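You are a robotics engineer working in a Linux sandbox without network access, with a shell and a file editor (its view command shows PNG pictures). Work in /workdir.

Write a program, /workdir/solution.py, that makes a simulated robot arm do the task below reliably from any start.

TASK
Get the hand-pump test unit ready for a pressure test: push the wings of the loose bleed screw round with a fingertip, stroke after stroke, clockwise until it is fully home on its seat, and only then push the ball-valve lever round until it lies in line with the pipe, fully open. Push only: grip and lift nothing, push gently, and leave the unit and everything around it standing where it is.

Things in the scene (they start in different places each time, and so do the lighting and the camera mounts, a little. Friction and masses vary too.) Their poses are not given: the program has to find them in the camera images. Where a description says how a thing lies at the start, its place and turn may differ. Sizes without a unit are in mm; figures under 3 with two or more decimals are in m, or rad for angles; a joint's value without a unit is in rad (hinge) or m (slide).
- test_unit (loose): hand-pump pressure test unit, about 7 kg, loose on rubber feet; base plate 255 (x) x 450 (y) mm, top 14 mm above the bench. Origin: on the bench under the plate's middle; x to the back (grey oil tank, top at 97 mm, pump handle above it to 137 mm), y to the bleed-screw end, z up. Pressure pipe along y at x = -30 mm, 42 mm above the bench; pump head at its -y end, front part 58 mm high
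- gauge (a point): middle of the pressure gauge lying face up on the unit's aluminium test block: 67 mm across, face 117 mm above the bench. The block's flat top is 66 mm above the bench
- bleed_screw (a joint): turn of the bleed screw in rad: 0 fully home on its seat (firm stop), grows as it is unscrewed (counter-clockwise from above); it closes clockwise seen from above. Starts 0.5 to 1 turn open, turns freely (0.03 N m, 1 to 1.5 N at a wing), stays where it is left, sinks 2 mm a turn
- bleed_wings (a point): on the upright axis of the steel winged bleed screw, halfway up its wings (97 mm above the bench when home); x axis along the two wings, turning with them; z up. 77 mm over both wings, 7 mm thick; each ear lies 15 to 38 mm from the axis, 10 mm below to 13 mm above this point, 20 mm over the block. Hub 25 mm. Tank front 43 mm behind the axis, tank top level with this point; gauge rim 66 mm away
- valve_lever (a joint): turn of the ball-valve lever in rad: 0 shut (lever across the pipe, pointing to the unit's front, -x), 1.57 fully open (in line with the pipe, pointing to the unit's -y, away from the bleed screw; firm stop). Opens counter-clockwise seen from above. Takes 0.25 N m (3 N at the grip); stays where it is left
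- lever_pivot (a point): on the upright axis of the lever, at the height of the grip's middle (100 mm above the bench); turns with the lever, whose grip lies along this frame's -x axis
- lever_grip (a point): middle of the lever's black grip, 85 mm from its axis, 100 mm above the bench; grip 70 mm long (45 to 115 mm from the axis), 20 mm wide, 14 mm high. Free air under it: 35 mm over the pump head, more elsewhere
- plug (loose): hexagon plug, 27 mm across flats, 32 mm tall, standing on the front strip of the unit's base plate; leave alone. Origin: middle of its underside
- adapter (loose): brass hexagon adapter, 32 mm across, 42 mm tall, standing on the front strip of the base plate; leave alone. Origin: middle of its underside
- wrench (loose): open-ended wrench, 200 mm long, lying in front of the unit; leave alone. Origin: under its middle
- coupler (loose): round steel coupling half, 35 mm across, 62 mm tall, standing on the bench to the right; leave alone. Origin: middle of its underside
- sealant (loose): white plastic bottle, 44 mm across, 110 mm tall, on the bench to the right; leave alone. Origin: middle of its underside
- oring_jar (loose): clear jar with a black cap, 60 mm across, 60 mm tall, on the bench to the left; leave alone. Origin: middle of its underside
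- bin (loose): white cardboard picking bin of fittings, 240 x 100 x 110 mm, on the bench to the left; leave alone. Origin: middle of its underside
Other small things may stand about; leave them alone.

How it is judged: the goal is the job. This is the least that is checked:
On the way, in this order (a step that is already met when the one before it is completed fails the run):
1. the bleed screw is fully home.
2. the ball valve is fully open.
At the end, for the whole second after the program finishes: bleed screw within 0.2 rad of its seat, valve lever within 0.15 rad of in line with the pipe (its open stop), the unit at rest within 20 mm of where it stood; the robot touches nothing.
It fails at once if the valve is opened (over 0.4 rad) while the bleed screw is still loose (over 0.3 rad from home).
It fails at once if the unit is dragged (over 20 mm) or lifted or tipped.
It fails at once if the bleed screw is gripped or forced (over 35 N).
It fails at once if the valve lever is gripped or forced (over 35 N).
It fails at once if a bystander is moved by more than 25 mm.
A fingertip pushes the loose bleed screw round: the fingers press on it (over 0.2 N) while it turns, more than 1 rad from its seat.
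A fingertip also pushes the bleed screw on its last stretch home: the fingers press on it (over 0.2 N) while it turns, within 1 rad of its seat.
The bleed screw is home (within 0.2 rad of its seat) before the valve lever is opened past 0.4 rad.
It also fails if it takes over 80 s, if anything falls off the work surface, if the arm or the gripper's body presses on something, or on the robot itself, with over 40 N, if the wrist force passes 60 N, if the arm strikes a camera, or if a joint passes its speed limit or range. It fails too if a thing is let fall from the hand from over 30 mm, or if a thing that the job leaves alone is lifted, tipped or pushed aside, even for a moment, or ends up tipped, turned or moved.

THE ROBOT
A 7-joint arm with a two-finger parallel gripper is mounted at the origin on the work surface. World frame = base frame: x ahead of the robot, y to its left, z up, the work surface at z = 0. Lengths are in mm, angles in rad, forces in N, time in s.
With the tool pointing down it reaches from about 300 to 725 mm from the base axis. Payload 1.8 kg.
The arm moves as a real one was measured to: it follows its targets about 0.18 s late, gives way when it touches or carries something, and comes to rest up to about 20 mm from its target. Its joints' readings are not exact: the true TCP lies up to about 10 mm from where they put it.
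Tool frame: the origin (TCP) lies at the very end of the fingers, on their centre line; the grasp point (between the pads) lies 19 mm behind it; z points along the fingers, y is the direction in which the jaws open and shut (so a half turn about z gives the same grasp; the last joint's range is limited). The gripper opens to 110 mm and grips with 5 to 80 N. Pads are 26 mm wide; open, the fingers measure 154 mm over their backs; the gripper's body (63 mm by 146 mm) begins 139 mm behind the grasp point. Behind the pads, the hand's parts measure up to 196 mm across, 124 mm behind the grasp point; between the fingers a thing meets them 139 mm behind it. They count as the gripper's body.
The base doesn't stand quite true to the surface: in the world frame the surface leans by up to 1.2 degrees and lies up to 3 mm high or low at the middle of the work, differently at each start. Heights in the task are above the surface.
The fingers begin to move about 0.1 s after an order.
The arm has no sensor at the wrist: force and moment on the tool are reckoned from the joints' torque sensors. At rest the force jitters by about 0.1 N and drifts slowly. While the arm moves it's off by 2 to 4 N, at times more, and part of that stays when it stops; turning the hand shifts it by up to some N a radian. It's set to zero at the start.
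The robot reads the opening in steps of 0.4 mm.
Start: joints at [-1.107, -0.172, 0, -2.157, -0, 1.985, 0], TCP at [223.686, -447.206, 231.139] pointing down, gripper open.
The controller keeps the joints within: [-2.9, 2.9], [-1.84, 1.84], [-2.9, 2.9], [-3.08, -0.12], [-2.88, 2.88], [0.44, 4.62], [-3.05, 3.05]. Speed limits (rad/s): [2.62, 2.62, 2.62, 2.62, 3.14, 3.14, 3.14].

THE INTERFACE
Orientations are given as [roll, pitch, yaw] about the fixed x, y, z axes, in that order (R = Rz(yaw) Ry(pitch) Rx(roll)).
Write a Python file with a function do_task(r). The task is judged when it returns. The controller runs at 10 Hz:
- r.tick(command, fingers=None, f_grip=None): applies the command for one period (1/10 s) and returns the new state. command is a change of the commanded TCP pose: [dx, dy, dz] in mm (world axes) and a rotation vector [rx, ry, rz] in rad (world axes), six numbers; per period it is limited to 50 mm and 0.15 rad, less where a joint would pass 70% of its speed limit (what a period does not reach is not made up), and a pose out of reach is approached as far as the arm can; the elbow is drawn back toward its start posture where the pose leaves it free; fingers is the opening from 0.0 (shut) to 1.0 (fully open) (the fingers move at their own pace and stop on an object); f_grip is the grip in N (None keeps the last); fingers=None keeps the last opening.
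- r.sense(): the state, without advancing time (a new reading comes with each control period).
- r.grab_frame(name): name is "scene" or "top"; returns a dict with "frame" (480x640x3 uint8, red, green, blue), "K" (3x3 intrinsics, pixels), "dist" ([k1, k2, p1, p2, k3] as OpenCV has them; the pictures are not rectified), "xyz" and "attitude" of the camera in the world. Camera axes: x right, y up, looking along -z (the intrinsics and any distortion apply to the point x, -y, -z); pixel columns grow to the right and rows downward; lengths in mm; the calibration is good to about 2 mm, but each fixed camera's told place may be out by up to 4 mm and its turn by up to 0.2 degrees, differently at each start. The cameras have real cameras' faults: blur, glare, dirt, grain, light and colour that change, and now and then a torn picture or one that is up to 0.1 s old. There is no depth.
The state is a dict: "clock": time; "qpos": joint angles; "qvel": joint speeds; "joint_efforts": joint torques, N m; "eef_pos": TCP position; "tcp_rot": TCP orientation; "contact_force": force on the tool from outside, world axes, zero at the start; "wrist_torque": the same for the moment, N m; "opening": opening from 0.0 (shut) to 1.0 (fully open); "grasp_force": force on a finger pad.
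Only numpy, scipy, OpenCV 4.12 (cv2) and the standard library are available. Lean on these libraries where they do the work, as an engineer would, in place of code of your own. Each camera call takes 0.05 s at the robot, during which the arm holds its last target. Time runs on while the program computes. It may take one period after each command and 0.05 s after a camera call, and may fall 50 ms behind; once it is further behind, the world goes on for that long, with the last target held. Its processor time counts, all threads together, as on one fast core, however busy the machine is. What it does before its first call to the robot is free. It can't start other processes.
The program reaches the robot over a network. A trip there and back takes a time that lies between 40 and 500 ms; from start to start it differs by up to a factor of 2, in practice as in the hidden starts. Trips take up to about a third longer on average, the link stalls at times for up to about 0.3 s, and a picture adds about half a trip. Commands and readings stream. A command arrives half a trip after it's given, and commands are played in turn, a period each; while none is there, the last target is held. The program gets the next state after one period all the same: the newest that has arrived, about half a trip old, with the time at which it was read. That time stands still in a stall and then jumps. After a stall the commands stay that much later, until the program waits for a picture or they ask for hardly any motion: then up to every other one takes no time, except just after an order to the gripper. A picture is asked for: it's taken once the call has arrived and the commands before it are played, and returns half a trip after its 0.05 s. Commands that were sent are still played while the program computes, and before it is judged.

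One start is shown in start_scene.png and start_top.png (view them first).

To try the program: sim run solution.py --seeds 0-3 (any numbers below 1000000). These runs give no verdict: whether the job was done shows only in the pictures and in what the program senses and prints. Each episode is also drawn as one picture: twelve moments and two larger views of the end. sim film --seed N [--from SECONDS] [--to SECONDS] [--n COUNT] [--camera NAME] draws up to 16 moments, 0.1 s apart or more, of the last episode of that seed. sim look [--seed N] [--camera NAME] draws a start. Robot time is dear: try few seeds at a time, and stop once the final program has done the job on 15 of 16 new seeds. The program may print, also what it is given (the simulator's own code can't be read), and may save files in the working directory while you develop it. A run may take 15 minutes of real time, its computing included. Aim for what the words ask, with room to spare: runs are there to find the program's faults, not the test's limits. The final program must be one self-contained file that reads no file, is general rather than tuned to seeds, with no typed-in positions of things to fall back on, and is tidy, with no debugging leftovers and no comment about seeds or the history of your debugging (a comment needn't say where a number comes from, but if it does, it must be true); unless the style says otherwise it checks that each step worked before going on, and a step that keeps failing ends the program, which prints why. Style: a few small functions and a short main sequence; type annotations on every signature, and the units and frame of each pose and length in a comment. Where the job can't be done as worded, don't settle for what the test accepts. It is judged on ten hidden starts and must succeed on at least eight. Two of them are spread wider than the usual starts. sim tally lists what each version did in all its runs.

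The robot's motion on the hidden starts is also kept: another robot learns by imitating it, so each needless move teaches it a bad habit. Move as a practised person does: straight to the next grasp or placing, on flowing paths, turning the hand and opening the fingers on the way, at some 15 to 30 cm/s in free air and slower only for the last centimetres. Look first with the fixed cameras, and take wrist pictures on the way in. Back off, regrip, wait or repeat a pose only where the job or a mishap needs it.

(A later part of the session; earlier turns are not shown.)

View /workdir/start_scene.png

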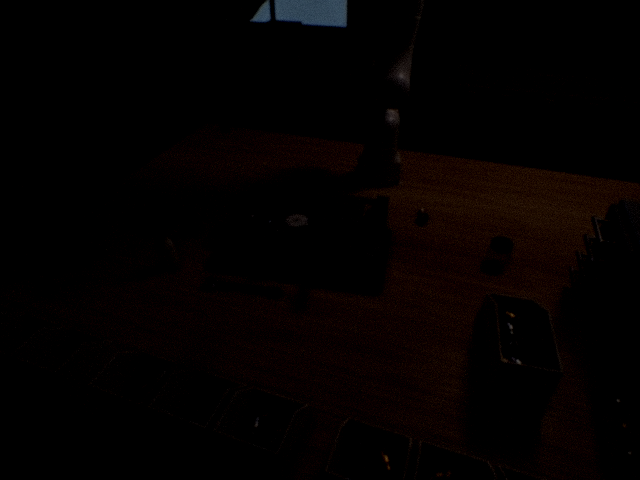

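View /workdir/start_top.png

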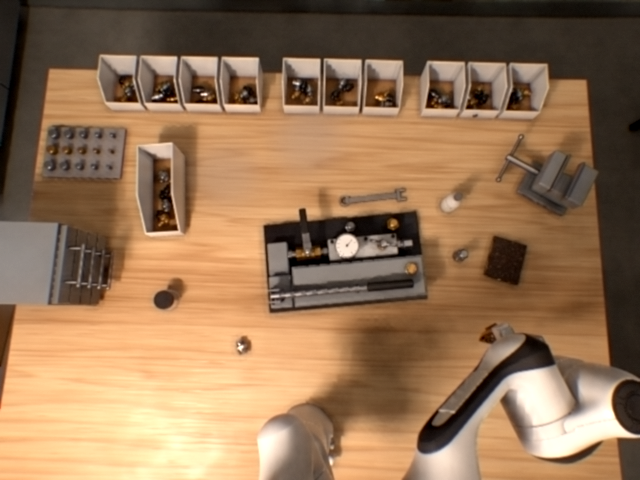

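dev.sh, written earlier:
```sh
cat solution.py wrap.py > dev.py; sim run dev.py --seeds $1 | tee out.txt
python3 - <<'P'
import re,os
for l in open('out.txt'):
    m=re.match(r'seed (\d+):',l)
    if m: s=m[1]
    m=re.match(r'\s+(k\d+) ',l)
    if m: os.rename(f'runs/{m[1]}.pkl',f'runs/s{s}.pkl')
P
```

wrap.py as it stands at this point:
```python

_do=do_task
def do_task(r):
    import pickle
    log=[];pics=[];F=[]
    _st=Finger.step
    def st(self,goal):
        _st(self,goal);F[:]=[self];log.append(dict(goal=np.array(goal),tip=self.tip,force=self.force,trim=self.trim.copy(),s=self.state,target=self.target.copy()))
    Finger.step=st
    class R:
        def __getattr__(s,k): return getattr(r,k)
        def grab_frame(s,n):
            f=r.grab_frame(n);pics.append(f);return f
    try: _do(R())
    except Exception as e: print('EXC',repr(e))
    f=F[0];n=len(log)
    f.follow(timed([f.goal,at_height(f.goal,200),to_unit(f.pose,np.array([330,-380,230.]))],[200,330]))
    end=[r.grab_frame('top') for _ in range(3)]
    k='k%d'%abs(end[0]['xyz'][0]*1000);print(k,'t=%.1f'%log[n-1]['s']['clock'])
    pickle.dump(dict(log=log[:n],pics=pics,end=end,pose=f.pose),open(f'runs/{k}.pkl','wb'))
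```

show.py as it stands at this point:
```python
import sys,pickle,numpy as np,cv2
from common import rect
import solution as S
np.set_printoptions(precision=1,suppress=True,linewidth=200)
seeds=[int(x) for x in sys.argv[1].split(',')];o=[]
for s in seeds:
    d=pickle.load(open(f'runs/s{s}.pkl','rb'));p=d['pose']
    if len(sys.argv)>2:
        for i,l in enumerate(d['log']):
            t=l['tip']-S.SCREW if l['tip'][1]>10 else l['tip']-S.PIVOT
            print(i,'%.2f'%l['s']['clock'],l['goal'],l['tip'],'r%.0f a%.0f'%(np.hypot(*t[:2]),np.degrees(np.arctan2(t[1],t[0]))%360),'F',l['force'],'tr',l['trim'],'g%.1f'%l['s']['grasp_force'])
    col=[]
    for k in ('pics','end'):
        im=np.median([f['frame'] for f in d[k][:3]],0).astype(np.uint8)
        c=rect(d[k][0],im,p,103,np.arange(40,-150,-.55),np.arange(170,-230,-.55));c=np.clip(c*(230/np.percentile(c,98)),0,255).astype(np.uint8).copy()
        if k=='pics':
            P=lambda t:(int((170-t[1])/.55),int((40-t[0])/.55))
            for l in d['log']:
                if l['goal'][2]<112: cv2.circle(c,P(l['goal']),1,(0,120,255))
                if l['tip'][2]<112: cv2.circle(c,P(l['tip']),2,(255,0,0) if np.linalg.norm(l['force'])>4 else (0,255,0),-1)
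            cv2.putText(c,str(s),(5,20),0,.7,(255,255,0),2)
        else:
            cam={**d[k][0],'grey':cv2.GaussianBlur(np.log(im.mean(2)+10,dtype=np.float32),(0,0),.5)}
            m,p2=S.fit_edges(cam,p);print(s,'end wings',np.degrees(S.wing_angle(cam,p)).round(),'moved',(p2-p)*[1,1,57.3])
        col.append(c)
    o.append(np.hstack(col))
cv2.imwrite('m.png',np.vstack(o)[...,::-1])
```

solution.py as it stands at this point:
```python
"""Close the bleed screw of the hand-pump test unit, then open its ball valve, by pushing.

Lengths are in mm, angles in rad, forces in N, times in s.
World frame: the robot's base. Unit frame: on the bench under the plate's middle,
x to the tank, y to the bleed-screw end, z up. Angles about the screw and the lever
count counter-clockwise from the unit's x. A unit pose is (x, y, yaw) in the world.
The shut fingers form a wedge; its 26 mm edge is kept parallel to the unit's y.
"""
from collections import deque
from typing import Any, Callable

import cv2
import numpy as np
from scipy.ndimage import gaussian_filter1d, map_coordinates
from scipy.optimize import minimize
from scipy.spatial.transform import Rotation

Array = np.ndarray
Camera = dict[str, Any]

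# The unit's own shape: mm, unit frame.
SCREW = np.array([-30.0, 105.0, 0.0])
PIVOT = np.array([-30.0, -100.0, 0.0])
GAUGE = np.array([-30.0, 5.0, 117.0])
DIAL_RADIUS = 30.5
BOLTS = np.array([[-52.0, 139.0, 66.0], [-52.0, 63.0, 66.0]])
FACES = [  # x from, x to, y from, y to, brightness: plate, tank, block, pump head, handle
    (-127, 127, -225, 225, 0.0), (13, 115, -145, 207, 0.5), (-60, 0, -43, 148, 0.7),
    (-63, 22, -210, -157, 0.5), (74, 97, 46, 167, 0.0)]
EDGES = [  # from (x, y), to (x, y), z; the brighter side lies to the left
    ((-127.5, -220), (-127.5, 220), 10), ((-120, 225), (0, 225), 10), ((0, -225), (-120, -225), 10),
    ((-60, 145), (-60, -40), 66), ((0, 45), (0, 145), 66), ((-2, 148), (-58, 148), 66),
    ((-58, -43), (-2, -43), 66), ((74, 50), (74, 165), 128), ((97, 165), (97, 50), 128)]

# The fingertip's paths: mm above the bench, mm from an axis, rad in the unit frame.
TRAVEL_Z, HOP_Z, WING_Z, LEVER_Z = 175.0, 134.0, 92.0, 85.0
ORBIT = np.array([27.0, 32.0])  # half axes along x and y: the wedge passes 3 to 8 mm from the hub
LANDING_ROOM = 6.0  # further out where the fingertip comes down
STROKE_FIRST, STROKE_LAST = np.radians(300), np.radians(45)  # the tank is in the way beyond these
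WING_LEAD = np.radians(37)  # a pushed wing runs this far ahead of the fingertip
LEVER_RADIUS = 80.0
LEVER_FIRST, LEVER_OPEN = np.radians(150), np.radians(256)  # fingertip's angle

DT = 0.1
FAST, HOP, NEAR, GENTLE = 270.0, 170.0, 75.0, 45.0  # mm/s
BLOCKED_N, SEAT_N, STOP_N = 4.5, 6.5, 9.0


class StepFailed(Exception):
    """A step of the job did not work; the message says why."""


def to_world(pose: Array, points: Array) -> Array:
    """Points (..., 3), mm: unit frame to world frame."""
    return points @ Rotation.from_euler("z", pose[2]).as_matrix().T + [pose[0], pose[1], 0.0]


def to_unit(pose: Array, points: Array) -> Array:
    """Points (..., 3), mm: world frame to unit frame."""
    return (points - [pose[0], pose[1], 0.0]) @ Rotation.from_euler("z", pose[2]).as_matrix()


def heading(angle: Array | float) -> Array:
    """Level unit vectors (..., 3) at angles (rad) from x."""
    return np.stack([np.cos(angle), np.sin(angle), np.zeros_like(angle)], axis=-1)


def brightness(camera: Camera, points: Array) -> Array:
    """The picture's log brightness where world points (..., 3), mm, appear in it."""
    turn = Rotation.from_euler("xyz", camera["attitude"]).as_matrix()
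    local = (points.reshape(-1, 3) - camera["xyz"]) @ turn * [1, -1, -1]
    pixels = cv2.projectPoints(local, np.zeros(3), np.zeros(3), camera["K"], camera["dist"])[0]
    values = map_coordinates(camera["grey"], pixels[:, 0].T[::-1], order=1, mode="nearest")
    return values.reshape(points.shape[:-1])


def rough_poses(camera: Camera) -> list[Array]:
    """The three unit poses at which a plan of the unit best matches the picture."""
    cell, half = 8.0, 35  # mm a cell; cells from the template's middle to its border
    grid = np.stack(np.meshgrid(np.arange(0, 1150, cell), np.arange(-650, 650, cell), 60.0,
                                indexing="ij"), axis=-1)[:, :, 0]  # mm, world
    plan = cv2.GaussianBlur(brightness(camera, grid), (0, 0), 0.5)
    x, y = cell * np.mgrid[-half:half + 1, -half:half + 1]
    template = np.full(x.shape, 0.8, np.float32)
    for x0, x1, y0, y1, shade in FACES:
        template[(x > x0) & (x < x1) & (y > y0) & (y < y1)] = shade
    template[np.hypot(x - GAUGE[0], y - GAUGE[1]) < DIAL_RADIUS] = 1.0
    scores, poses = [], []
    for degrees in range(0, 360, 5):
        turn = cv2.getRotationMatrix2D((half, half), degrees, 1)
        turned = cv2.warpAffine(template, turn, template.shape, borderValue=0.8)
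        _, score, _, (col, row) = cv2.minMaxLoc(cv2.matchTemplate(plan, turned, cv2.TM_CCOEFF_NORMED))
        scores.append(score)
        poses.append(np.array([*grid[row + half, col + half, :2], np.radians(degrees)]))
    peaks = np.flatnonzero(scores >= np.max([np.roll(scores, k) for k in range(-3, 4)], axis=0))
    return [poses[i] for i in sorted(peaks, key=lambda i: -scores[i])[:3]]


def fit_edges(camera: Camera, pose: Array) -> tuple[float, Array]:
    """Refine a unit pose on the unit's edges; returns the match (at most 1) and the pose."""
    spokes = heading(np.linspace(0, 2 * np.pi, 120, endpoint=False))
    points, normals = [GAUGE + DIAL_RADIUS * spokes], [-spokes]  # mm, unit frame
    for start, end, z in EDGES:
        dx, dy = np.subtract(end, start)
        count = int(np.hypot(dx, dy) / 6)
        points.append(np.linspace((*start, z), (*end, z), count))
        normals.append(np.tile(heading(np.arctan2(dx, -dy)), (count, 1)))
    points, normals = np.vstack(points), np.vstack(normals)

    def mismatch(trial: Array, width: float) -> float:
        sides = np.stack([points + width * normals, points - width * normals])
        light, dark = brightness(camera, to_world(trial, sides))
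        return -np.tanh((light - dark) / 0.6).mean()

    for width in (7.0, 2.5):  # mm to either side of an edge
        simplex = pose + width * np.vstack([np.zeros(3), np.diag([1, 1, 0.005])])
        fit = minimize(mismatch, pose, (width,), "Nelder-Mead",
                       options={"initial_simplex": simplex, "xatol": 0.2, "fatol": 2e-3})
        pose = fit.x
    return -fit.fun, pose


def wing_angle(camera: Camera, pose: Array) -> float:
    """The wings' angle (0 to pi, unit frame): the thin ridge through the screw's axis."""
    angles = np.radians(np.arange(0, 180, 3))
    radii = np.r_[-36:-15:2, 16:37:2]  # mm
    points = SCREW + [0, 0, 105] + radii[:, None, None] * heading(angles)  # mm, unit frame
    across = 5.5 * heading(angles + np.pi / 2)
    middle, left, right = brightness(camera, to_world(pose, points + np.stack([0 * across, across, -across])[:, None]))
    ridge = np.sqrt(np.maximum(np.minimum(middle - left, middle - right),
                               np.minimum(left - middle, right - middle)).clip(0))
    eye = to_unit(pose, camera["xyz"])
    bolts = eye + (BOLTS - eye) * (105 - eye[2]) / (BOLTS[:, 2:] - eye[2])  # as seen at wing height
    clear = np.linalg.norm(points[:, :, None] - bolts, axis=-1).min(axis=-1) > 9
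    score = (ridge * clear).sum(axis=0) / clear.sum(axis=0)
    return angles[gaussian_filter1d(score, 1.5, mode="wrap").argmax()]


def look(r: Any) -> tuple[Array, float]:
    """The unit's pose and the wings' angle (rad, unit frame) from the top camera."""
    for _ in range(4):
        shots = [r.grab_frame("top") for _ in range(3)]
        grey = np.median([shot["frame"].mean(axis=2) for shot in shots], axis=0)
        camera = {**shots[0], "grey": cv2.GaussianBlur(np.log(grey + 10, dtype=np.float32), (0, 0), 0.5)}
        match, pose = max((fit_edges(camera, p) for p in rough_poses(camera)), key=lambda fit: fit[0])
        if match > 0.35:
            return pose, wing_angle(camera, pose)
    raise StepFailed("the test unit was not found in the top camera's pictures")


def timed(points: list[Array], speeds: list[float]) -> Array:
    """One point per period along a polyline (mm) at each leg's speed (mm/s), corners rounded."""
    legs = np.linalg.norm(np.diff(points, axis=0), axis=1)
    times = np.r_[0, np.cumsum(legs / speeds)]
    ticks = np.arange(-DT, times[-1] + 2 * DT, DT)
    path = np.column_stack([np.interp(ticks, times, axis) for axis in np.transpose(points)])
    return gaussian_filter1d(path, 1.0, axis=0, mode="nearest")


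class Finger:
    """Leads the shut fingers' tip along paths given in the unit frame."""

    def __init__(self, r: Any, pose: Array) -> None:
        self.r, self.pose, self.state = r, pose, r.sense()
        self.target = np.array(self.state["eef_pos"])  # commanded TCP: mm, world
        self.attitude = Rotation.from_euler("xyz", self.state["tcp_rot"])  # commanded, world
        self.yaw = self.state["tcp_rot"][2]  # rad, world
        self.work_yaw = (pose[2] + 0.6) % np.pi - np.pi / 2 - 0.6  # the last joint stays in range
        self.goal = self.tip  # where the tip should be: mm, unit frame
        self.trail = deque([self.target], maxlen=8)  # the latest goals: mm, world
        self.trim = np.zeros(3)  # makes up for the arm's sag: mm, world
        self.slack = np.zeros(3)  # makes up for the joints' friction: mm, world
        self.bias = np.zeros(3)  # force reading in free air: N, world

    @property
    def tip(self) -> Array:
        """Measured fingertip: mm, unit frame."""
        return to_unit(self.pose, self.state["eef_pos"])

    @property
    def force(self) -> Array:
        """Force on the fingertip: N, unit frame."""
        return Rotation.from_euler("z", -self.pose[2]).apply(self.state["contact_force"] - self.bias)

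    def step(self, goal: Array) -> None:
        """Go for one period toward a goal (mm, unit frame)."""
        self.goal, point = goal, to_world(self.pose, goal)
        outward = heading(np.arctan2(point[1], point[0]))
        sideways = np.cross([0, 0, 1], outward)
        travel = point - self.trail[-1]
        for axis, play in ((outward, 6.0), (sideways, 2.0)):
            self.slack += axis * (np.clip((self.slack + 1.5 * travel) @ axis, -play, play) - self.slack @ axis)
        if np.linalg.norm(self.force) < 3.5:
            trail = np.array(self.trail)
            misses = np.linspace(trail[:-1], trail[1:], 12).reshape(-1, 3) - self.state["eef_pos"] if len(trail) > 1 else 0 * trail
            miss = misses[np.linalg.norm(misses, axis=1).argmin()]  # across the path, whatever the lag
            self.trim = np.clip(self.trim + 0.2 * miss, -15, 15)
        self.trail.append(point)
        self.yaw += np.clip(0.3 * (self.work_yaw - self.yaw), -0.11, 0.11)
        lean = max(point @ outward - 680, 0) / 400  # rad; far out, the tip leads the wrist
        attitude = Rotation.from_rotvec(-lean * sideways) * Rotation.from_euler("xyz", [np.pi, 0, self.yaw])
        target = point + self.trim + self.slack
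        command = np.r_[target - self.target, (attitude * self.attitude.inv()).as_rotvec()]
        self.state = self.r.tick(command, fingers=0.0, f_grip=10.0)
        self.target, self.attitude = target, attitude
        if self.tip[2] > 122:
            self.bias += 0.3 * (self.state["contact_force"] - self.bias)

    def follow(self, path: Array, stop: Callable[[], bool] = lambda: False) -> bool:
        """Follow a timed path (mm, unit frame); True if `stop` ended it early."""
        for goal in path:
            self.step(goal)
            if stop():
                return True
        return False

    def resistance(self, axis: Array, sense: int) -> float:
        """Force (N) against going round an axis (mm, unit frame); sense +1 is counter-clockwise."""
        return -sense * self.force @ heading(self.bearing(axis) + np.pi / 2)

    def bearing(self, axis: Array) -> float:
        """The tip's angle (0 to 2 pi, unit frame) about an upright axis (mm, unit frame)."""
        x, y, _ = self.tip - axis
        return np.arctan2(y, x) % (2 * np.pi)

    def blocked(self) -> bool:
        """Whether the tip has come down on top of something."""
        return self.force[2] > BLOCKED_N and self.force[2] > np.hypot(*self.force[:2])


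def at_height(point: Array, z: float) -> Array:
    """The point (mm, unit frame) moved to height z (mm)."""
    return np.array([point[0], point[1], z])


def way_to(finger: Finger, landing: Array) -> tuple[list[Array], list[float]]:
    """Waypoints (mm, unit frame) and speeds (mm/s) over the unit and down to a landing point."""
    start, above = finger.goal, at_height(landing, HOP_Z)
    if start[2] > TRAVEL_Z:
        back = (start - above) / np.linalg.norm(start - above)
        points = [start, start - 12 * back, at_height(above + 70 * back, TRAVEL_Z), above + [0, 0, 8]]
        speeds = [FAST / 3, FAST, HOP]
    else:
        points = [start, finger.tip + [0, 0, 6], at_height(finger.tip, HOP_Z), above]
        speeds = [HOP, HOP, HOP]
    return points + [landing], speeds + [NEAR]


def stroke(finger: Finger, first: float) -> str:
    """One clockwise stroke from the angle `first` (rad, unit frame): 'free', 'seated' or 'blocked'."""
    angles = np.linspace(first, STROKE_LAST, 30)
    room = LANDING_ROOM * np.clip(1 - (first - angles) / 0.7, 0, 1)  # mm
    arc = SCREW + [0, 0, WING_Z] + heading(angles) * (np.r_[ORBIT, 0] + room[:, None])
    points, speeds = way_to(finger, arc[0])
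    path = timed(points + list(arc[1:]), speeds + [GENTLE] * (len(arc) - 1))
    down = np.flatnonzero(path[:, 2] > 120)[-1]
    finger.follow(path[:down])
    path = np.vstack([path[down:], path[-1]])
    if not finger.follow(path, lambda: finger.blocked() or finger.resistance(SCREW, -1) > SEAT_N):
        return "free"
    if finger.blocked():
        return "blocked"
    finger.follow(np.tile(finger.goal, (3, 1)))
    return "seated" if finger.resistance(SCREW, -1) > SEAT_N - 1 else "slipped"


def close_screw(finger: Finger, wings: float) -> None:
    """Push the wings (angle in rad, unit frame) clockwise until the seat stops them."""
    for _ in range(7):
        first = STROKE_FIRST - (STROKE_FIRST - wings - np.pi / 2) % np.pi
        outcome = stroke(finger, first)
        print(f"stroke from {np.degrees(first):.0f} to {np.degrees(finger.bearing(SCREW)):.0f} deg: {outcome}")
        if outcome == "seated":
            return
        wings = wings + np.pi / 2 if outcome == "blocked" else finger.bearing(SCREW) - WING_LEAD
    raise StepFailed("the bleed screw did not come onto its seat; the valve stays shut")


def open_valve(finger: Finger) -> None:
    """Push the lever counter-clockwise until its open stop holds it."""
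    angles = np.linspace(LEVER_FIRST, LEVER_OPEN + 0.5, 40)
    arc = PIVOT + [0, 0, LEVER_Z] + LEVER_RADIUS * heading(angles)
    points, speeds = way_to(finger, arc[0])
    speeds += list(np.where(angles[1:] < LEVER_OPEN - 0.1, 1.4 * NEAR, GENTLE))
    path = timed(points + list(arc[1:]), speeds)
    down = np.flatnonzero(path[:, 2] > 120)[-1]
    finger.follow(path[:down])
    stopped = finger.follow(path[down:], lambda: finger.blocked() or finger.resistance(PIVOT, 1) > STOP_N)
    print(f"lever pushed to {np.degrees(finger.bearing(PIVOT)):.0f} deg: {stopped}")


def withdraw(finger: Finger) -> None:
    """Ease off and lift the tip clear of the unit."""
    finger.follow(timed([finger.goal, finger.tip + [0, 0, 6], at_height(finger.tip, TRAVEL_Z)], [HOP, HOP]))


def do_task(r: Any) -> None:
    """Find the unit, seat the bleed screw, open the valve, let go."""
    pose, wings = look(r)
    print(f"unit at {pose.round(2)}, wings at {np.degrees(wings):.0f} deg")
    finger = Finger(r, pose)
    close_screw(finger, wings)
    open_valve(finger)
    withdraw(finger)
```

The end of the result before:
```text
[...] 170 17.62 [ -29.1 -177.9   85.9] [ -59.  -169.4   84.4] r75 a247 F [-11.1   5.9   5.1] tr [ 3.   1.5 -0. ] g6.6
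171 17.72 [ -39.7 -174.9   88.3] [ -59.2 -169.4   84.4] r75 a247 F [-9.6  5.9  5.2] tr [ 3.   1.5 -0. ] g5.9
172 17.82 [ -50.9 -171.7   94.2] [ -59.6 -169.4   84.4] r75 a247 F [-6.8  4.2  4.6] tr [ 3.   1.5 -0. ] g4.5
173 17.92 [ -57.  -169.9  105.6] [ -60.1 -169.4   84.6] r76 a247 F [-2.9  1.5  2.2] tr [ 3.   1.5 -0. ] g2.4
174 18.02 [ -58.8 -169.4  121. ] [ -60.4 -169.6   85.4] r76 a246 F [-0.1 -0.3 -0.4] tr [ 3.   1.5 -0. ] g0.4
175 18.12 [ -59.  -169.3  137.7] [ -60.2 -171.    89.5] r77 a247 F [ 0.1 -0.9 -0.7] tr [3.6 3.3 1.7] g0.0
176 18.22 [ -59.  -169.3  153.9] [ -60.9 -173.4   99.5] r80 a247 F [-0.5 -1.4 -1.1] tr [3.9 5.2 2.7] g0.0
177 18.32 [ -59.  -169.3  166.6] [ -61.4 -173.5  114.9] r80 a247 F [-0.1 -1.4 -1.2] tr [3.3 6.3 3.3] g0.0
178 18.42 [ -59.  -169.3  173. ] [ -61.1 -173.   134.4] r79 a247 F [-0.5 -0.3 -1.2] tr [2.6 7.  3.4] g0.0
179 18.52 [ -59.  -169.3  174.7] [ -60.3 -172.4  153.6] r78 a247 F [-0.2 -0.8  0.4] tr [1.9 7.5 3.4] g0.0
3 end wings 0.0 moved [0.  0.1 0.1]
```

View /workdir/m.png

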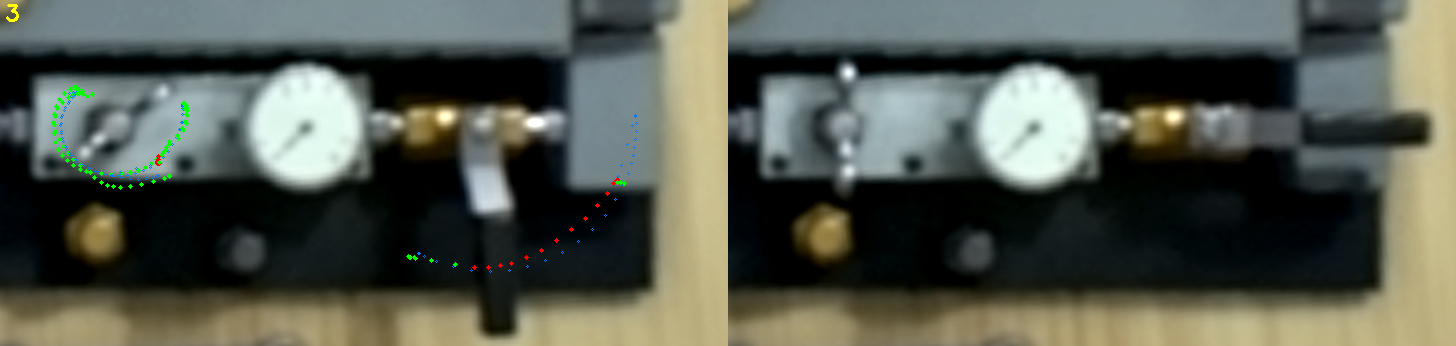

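```bash
cd /workdir; python3 - <<'E'
s=open('solution.py').read()
a=s.index("# The fingertip's paths"); b=s.index("class StepFailed")
s=s[:a]+'''# The hand's paths: mm above the bench, mm from an axis, rad in the unit frame.
TRAVEL_Z, HOP_Z, CLEAR_Z, WING_Z, LEVER_Z = 175.0, 136.0, 120.0, 90.0, 86.0
SPREAD = 80.0  # mm between the pads at the screw: the idle finger stays clear, in front
ORBIT_MIDDLE = SCREW - [SPREAD / 2 + 4, 0, 0]  # the TCP's place with the rear fingertip on the axis
ORBIT = np.array([24.0, 32.0, 0.0])  # half axes: the fingertip passes 3 to 8 mm from the hub
LANDING_ROOM = 6.0  # further out where the fingertip comes down
LANDING_LAST, LANDING_LAG = np.radians(320), np.radians(80)  # furthest back; behind the wing
SHORT_END, LONG_END = np.radians(55), np.radians(-20)  # where the first and the later strokes end
WING_LEAD = np.radians(30)  # a pushed wing runs about this far ahead of the fingertip
LEVER_RADIUS = 86.0
LEVER_FIRST, LEVER_OPEN = np.radians(152), np.radians(254)  # the fingertip's angle

DT = 0.1
FAST, HOP, NEAR, GENTLE = 270.0, 170.0, 80.0, 45.0  # mm/s
BLOCKED_N, SEAT_N, STOP_N, MOST_N = 4.5, 5.5, 8.0, 16.0


'''+s[b:]
a=s.index("class Finger")
s=s[:a]+'''class Hand:
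    """Leads the TCP along paths given in the unit frame, the tool pointing down."""

    def __init__(self, r: Any, pose: Array) -> None:
        self.r, self.pose, self.state = r, pose, r.sense()
        self.target = np.array(self.state["eef_pos"])  # commanded TCP: mm, world
        self.attitude = Rotation.from_euler("xyz", self.state["tcp_rot"])  # commanded, world
        self.yaw = self.state["tcp_rot"][2]  # commanded: rad, world
        self.goal = self.tcp  # mm, unit frame
        self.goal_yaw = (pose[2] + 0.4) % np.pi - np.pi / 2 - 0.4  # rad, world: pads along the pipe
        self.spread = SPREAD  # mm between the pads
        self.trail = deque([self.target] * 2, maxlen=8)  # the latest goals: mm, world
        self.trim = np.zeros(3)  # makes up for the arm's sag: mm, world
        self.slack = np.zeros(2)  # makes up for the joints' friction: mm, outward and sideways
        self.bias = np.zeros(3)  # force reading in free air: N, world
        self.speed = 0.0  # measured, level: mm/s

    @property
    def tcp(self) -> Array:
        """Measured TCP: mm, unit frame."""
        return to_unit(self.pose, self.state["eef_pos"])

    @property
    def force(self) -> Array:
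        """Force on the fingers: N, unit frame."""
        return Rotation.from_euler("z", -self.pose[2]).apply(self.state["contact_force"] - self.bias)

    def bearing(self, axis: Array) -> float:
        """The TCP's angle (rad, unit frame) about an upright axis (mm, unit frame)."""
        x, y, _ = self.tcp - axis
        return np.arctan2(y, x) % (2 * np.pi)

    def step(self, goal: Array) -> None:
        """Go for one period toward a goal (mm, unit frame)."""
        self.goal, point = goal, to_world(self.pose, goal)
        outward, sideways = axes = heading(np.arctan2(point[1], point[0]) + np.array([0, np.pi / 2]))
        self.slack = np.clip(self.slack + 1.5 * axes @ (point - self.trail[-1]), [-6, -2], [6, 2])
        if np.linalg.norm(self.force) < 3.5:
            trail = np.array(self.trail)
            misses = np.linspace(trail[:-1], trail[1:], 12).reshape(-1, 3) - self.state["eef_pos"]
            miss = misses[np.linalg.norm(misses, axis=1).argmin()]  # across the path, whatever the lag
            self.trim = np.clip(self.trim + 0.2 * miss, -15, 15)
        self.trail.append(point)
        self.yaw += np.clip(0.3 * (self.goal_yaw - self.yaw), -0.11, 0.11)
        lean = max(point @ outward - 680, 0) / 400  # rad; far out, the fingers lead the wrist
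        attitude = Rotation.from_rotvec(-lean * sideways) * Rotation.from_euler("xyz", [np.pi, 0, self.yaw])
        target = point + self.trim + self.slack @ axes
        command = np.r_[target - self.target, (attitude * self.attitude.inv()).as_rotvec()]
        before, self.state = self.state, self.r.tick(command, fingers=self.spread / 110, f_grip=40.0)
        self.target, self.attitude = target, attitude
        if (elapsed := self.state["clock"] - before["clock"]) > DT / 4:
            self.speed = np.hypot(*(self.state["eef_pos"] - before["eef_pos"])[:2]) / elapsed
        if self.tcp[2] > CLEAR_Z:
            self.bias += 0.3 * (self.state["contact_force"] - self.bias)


def at_height(point: Array, z: float) -> Array:
    """The point (mm, unit frame) moved to height z (mm)."""
    return np.array([point[0], point[1], z])


def way_up(hand: Hand, z: float) -> list[Array]:
    """Waypoints (mm, unit frame) that ease off what was being pushed and rise to height z (mm)."""
    lead = at_height(hand.trail[-1] - hand.trail[0], 0) if False else hand.heading
    return [hand.goal, hand.tcp - 3 * lead + [0, 0, 6], at_height(hand.tcp - 7 * lead, z)]


def plan(hand: Hand, arc: Array, speeds: Array) -> Array:
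    """A timed path (mm, unit frame) over the unit, down to an arc and along it at speeds (mm/s)."""
    above = at_height(arc[0], HOP_Z)
    if hand.goal[2] > TRAVEL_Z:
        back = (hand.goal - above) / np.linalg.norm(hand.goal - above)
        way = [hand.goal, hand.goal - 12 * back, at_height(above + 70 * back, TRAVEL_Z), above + [0, 0, 8]]
        return timed([*way, *arc], [FAST / 3, FAST, HOP, NEAR, *speeds[1:]])
    return timed([*way_up(hand, HOP_Z), above, *arc], [HOP, HOP, HOP, NEAR, *speeds[1:]])


def push(hand: Hand, path: Array, axis: Array, sense: int, firm: float) -> str:
    """Follow a timed path that ends in an arc about an axis (mm, unit frame; sense +1 is
    counter-clockwise). Returns 'stopped' once `firm` N move nothing any more, 'blocked' if the
    fingertip comes down on something or meets too much force, and 'free' at the path's end."""
    descent, held = np.flatnonzero(path[:, 2] > CLEAR_Z)[-1], 0
    for goal in path[:descent]:
        hand.step(goal)
    for goal in path[descent:]:
        hand.step(goal)
        force = hand.force
        hand.heading = sense * heading(hand.bearing(axis) + np.pi / 2)
        held = held + 1 if -force @ hand.heading > firm and hand.speed < 14 else 0
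        if held >= 2:
            return "stopped"
        if force[2] > max(BLOCKED_N, np.hypot(*force[:2])) or np.linalg.norm(force) > MOST_N:
            return "blocked"
    return "free"


def close_screw(hand: Hand, wings: float) -> None:
    """Stroke the wings (their angle in rad, unit frame) clockwise until the seat stops them."""
    last = SHORT_END
    for _ in range(7):
        first = LANDING_LAST - (LANDING_LAST - wings - LANDING_LAG) % np.pi
        angles = np.linspace(first, last, 40)
        room = LANDING_ROOM * np.clip(1 - (first - angles) / 0.7, 0, 1)  # mm
        arc = at_height(ORBIT_MIDDLE, WING_Z) + heading(angles) * (ORBIT + room[:, None])
        outcome = push(hand, plan(hand, arc, np.full(40, GENTLE)), ORBIT_MIDDLE, -1, SEAT_N)
        print(f"stroke from {np.degrees(first):.0f} to {np.degrees(hand.bearing(ORBIT_MIDDLE)):.0f} deg: {outcome}", (hand.tcp-ORBIT_MIDDLE).round(1))
        if outcome == "stopped":
            return
        wings, last = (wings + np.pi / 2, last) if outcome == "blocked" else (last - WING_LEAD, LONG_END)
    raise StepFailed("the bleed screw did not come onto its seat; the valve stays shut")


def open_valve(hand: Hand) -> None:
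    """Push the lever counter-clockwise until its open stop holds it."""
    angles = np.linspace(LEVER_FIRST, LEVER_OPEN + 0.55, 40)
    arc = at_height(PIVOT, LEVER_Z) + LEVER_RADIUS * heading(angles)
    path = plan(hand, arc, np.where(angles < LEVER_OPEN - 0.05, 1.3 * NEAR, GENTLE))
    away = np.flatnonzero(path[:, 1] < SCREW[1] - 50)[0]
    for goal in path[:away]:
        hand.step(goal)
    hand.spread, hand.goal_yaw = 0.0, hand.goal_yaw - np.pi / 4
    outcome = push(hand, path[away:], PIVOT, 1, STOP_N)
    print(f"lever pushed to {np.degrees(hand.bearing(PIVOT)):.0f} deg: {outcome}", (hand.tcp-PIVOT).round(1))


def withdraw(hand: Hand) -> None:
    """Ease off and lift the fingers clear of the unit."""
    for goal in timed(way_up(hand, TRAVEL_Z), [HOP, HOP]):
        hand.step(goal)


def do_task(r: Any) -> None:
    """Find the unit, seat the bleed screw, open the valve, let go."""
    pose, wings = look(r)
    print(f"unit at {pose.round(2)}, wings at {np.degrees(wings):.0f} deg")
    hand = Hand(r, pose)
    close_screw(hand, wings)
    open_valve(hand)
    withdraw(hand)
'''
s=s.replace("at_height(hand.trail[-1] - hand.trail[0], 0) if False else hand.heading","hand.heading")
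open('solution.py','w').write(s)
w=open('wrap.py').read().replace('Finger','Hand').replace('self.tip','self.tcp').replace("f.follow(timed([f.goal,at_height(f.goal,200),to_unit(f.pose,np.array([330,-380,230.]))],[200,330]))","[f.step(g) for g in timed([f.goal,at_height(f.goal,200),to_unit(f.pose,np.array([330,-380,230.]))],[200,330])]")
open('wrap.py','w').write(w)
w=open('show.py').read().replace("l['tip']-S.SCREW if","l['tip']-S.ORBIT_MIDDLE if").replace("P=lambda t:(int((170-t[1])/.55),int((40-t[0])/.55))","P=lambda t:(int((170-t[1])/.55),int((40-t[0]-(44 if t[1]>20 else 0))/.55))")
open('show.py','w').write(w)
E
bash dev.sh 4-7; python3 show.py 4,5,6,7;
```

View /workdir/m.png

```text
seed 4: ran (26.11 s, 0.07 s of it while the program computed)
  peaks (forces smoothed over 0.04 s; joint_speed as a share of its limit): {'wrist_N': 17.67, 'joint_speed': 0.28}
  printed:
    unit at [635.49 -38.93   0.85], wings at 51 deg
    stroke from 311 to 87 deg: free [ 2.  42.7 92.9]
    stroke from 285 to 12 deg: free [25.4  5.6 85.7]
    stroke from 210 to 203 deg: blocked [-34.4 -14.9 101.3]
    stroke from 300 to 236 deg: stopped [-16.6 -24.8  89.2]
    lever pushed to 253 deg: stopped [-22.6 -74.3  81.3]
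    k308048 t=22.2
seed 5: ran (17.64 s, 0.09 s of it while the program computed)
  peaks (forces smoothed over 0.04 s; joint_speed as a share of its limit): {'wrist_N': 12.45, 'joint_speed': 0.36}
  printed:
    unit at [551.6   41.09   1.69], wings at 18 deg
    stroke from 278 to 67 deg: free [14.8 35.  89.8]
    stroke from 285 to 228 deg: stopped [-20.7 -22.9  90. ]
    lever pushed to 247 deg: stopped [-32.2 -75.6  86.9]
    k302113 t=13.8
seed 6: ran (18.97 s, 0.09 s of it while the program computed)
  peaks (forces smoothed over 0.04 s; joint_speed as a share of its limit): {'wrist_N': 10.85, 'joint_speed': 0.39}
  printed:
    unit at [536.6  -26.97   2.25], wings at 87 deg
    stroke from 167 to 65 deg: free [13.6 29.6 93. ]
    stroke from 285 to 18 deg: stopped [26.1  8.4 90.2]
    lever pushed to 243 deg: stopped [-36.6 -72.   86.4]
    k347310 t=14.9
seed 7: ran (19.27 s, 0.1 s of it while the program computed)
  peaks (forces smoothed over 0.04 s; joint_speed as a share of its limit): {'wrist_N': 15.54, 'joint_speed': 0.35}
  printed:
    unit at [564.82 -20.65   1.71], wings at 96 deg
    stroke from 176 to 76 deg: free [ 8.4 33.  91.1]
    stroke from 285 to 15 deg: stopped [24.1  6.3 88.1]
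    lever pushed to 244 deg: stopped [-33.6 -67.8  86.1]
    k278581 t=15.3
seed 4 drawn, picture: /workdir/pics/film_30_4.png
seed 5 drawn, picture: /workdir/pics/film_30_5.png
seed 6 drawn, picture: /workdir/pics/film_30_6.png
seed 7 drawn, picture: /workdir/pics/film_30_7.png
4 run
4 end wings 0.0 moved [ 0.1 -0.   0. ]
5 end wings 0.0 moved [ 0.2 -0.2 -0.1]
6 end wings 0.0 moved [ 0.3  0.1 -0.2]
7 end wings 0.0 moved [-0.3 -0.1  0.1]
```

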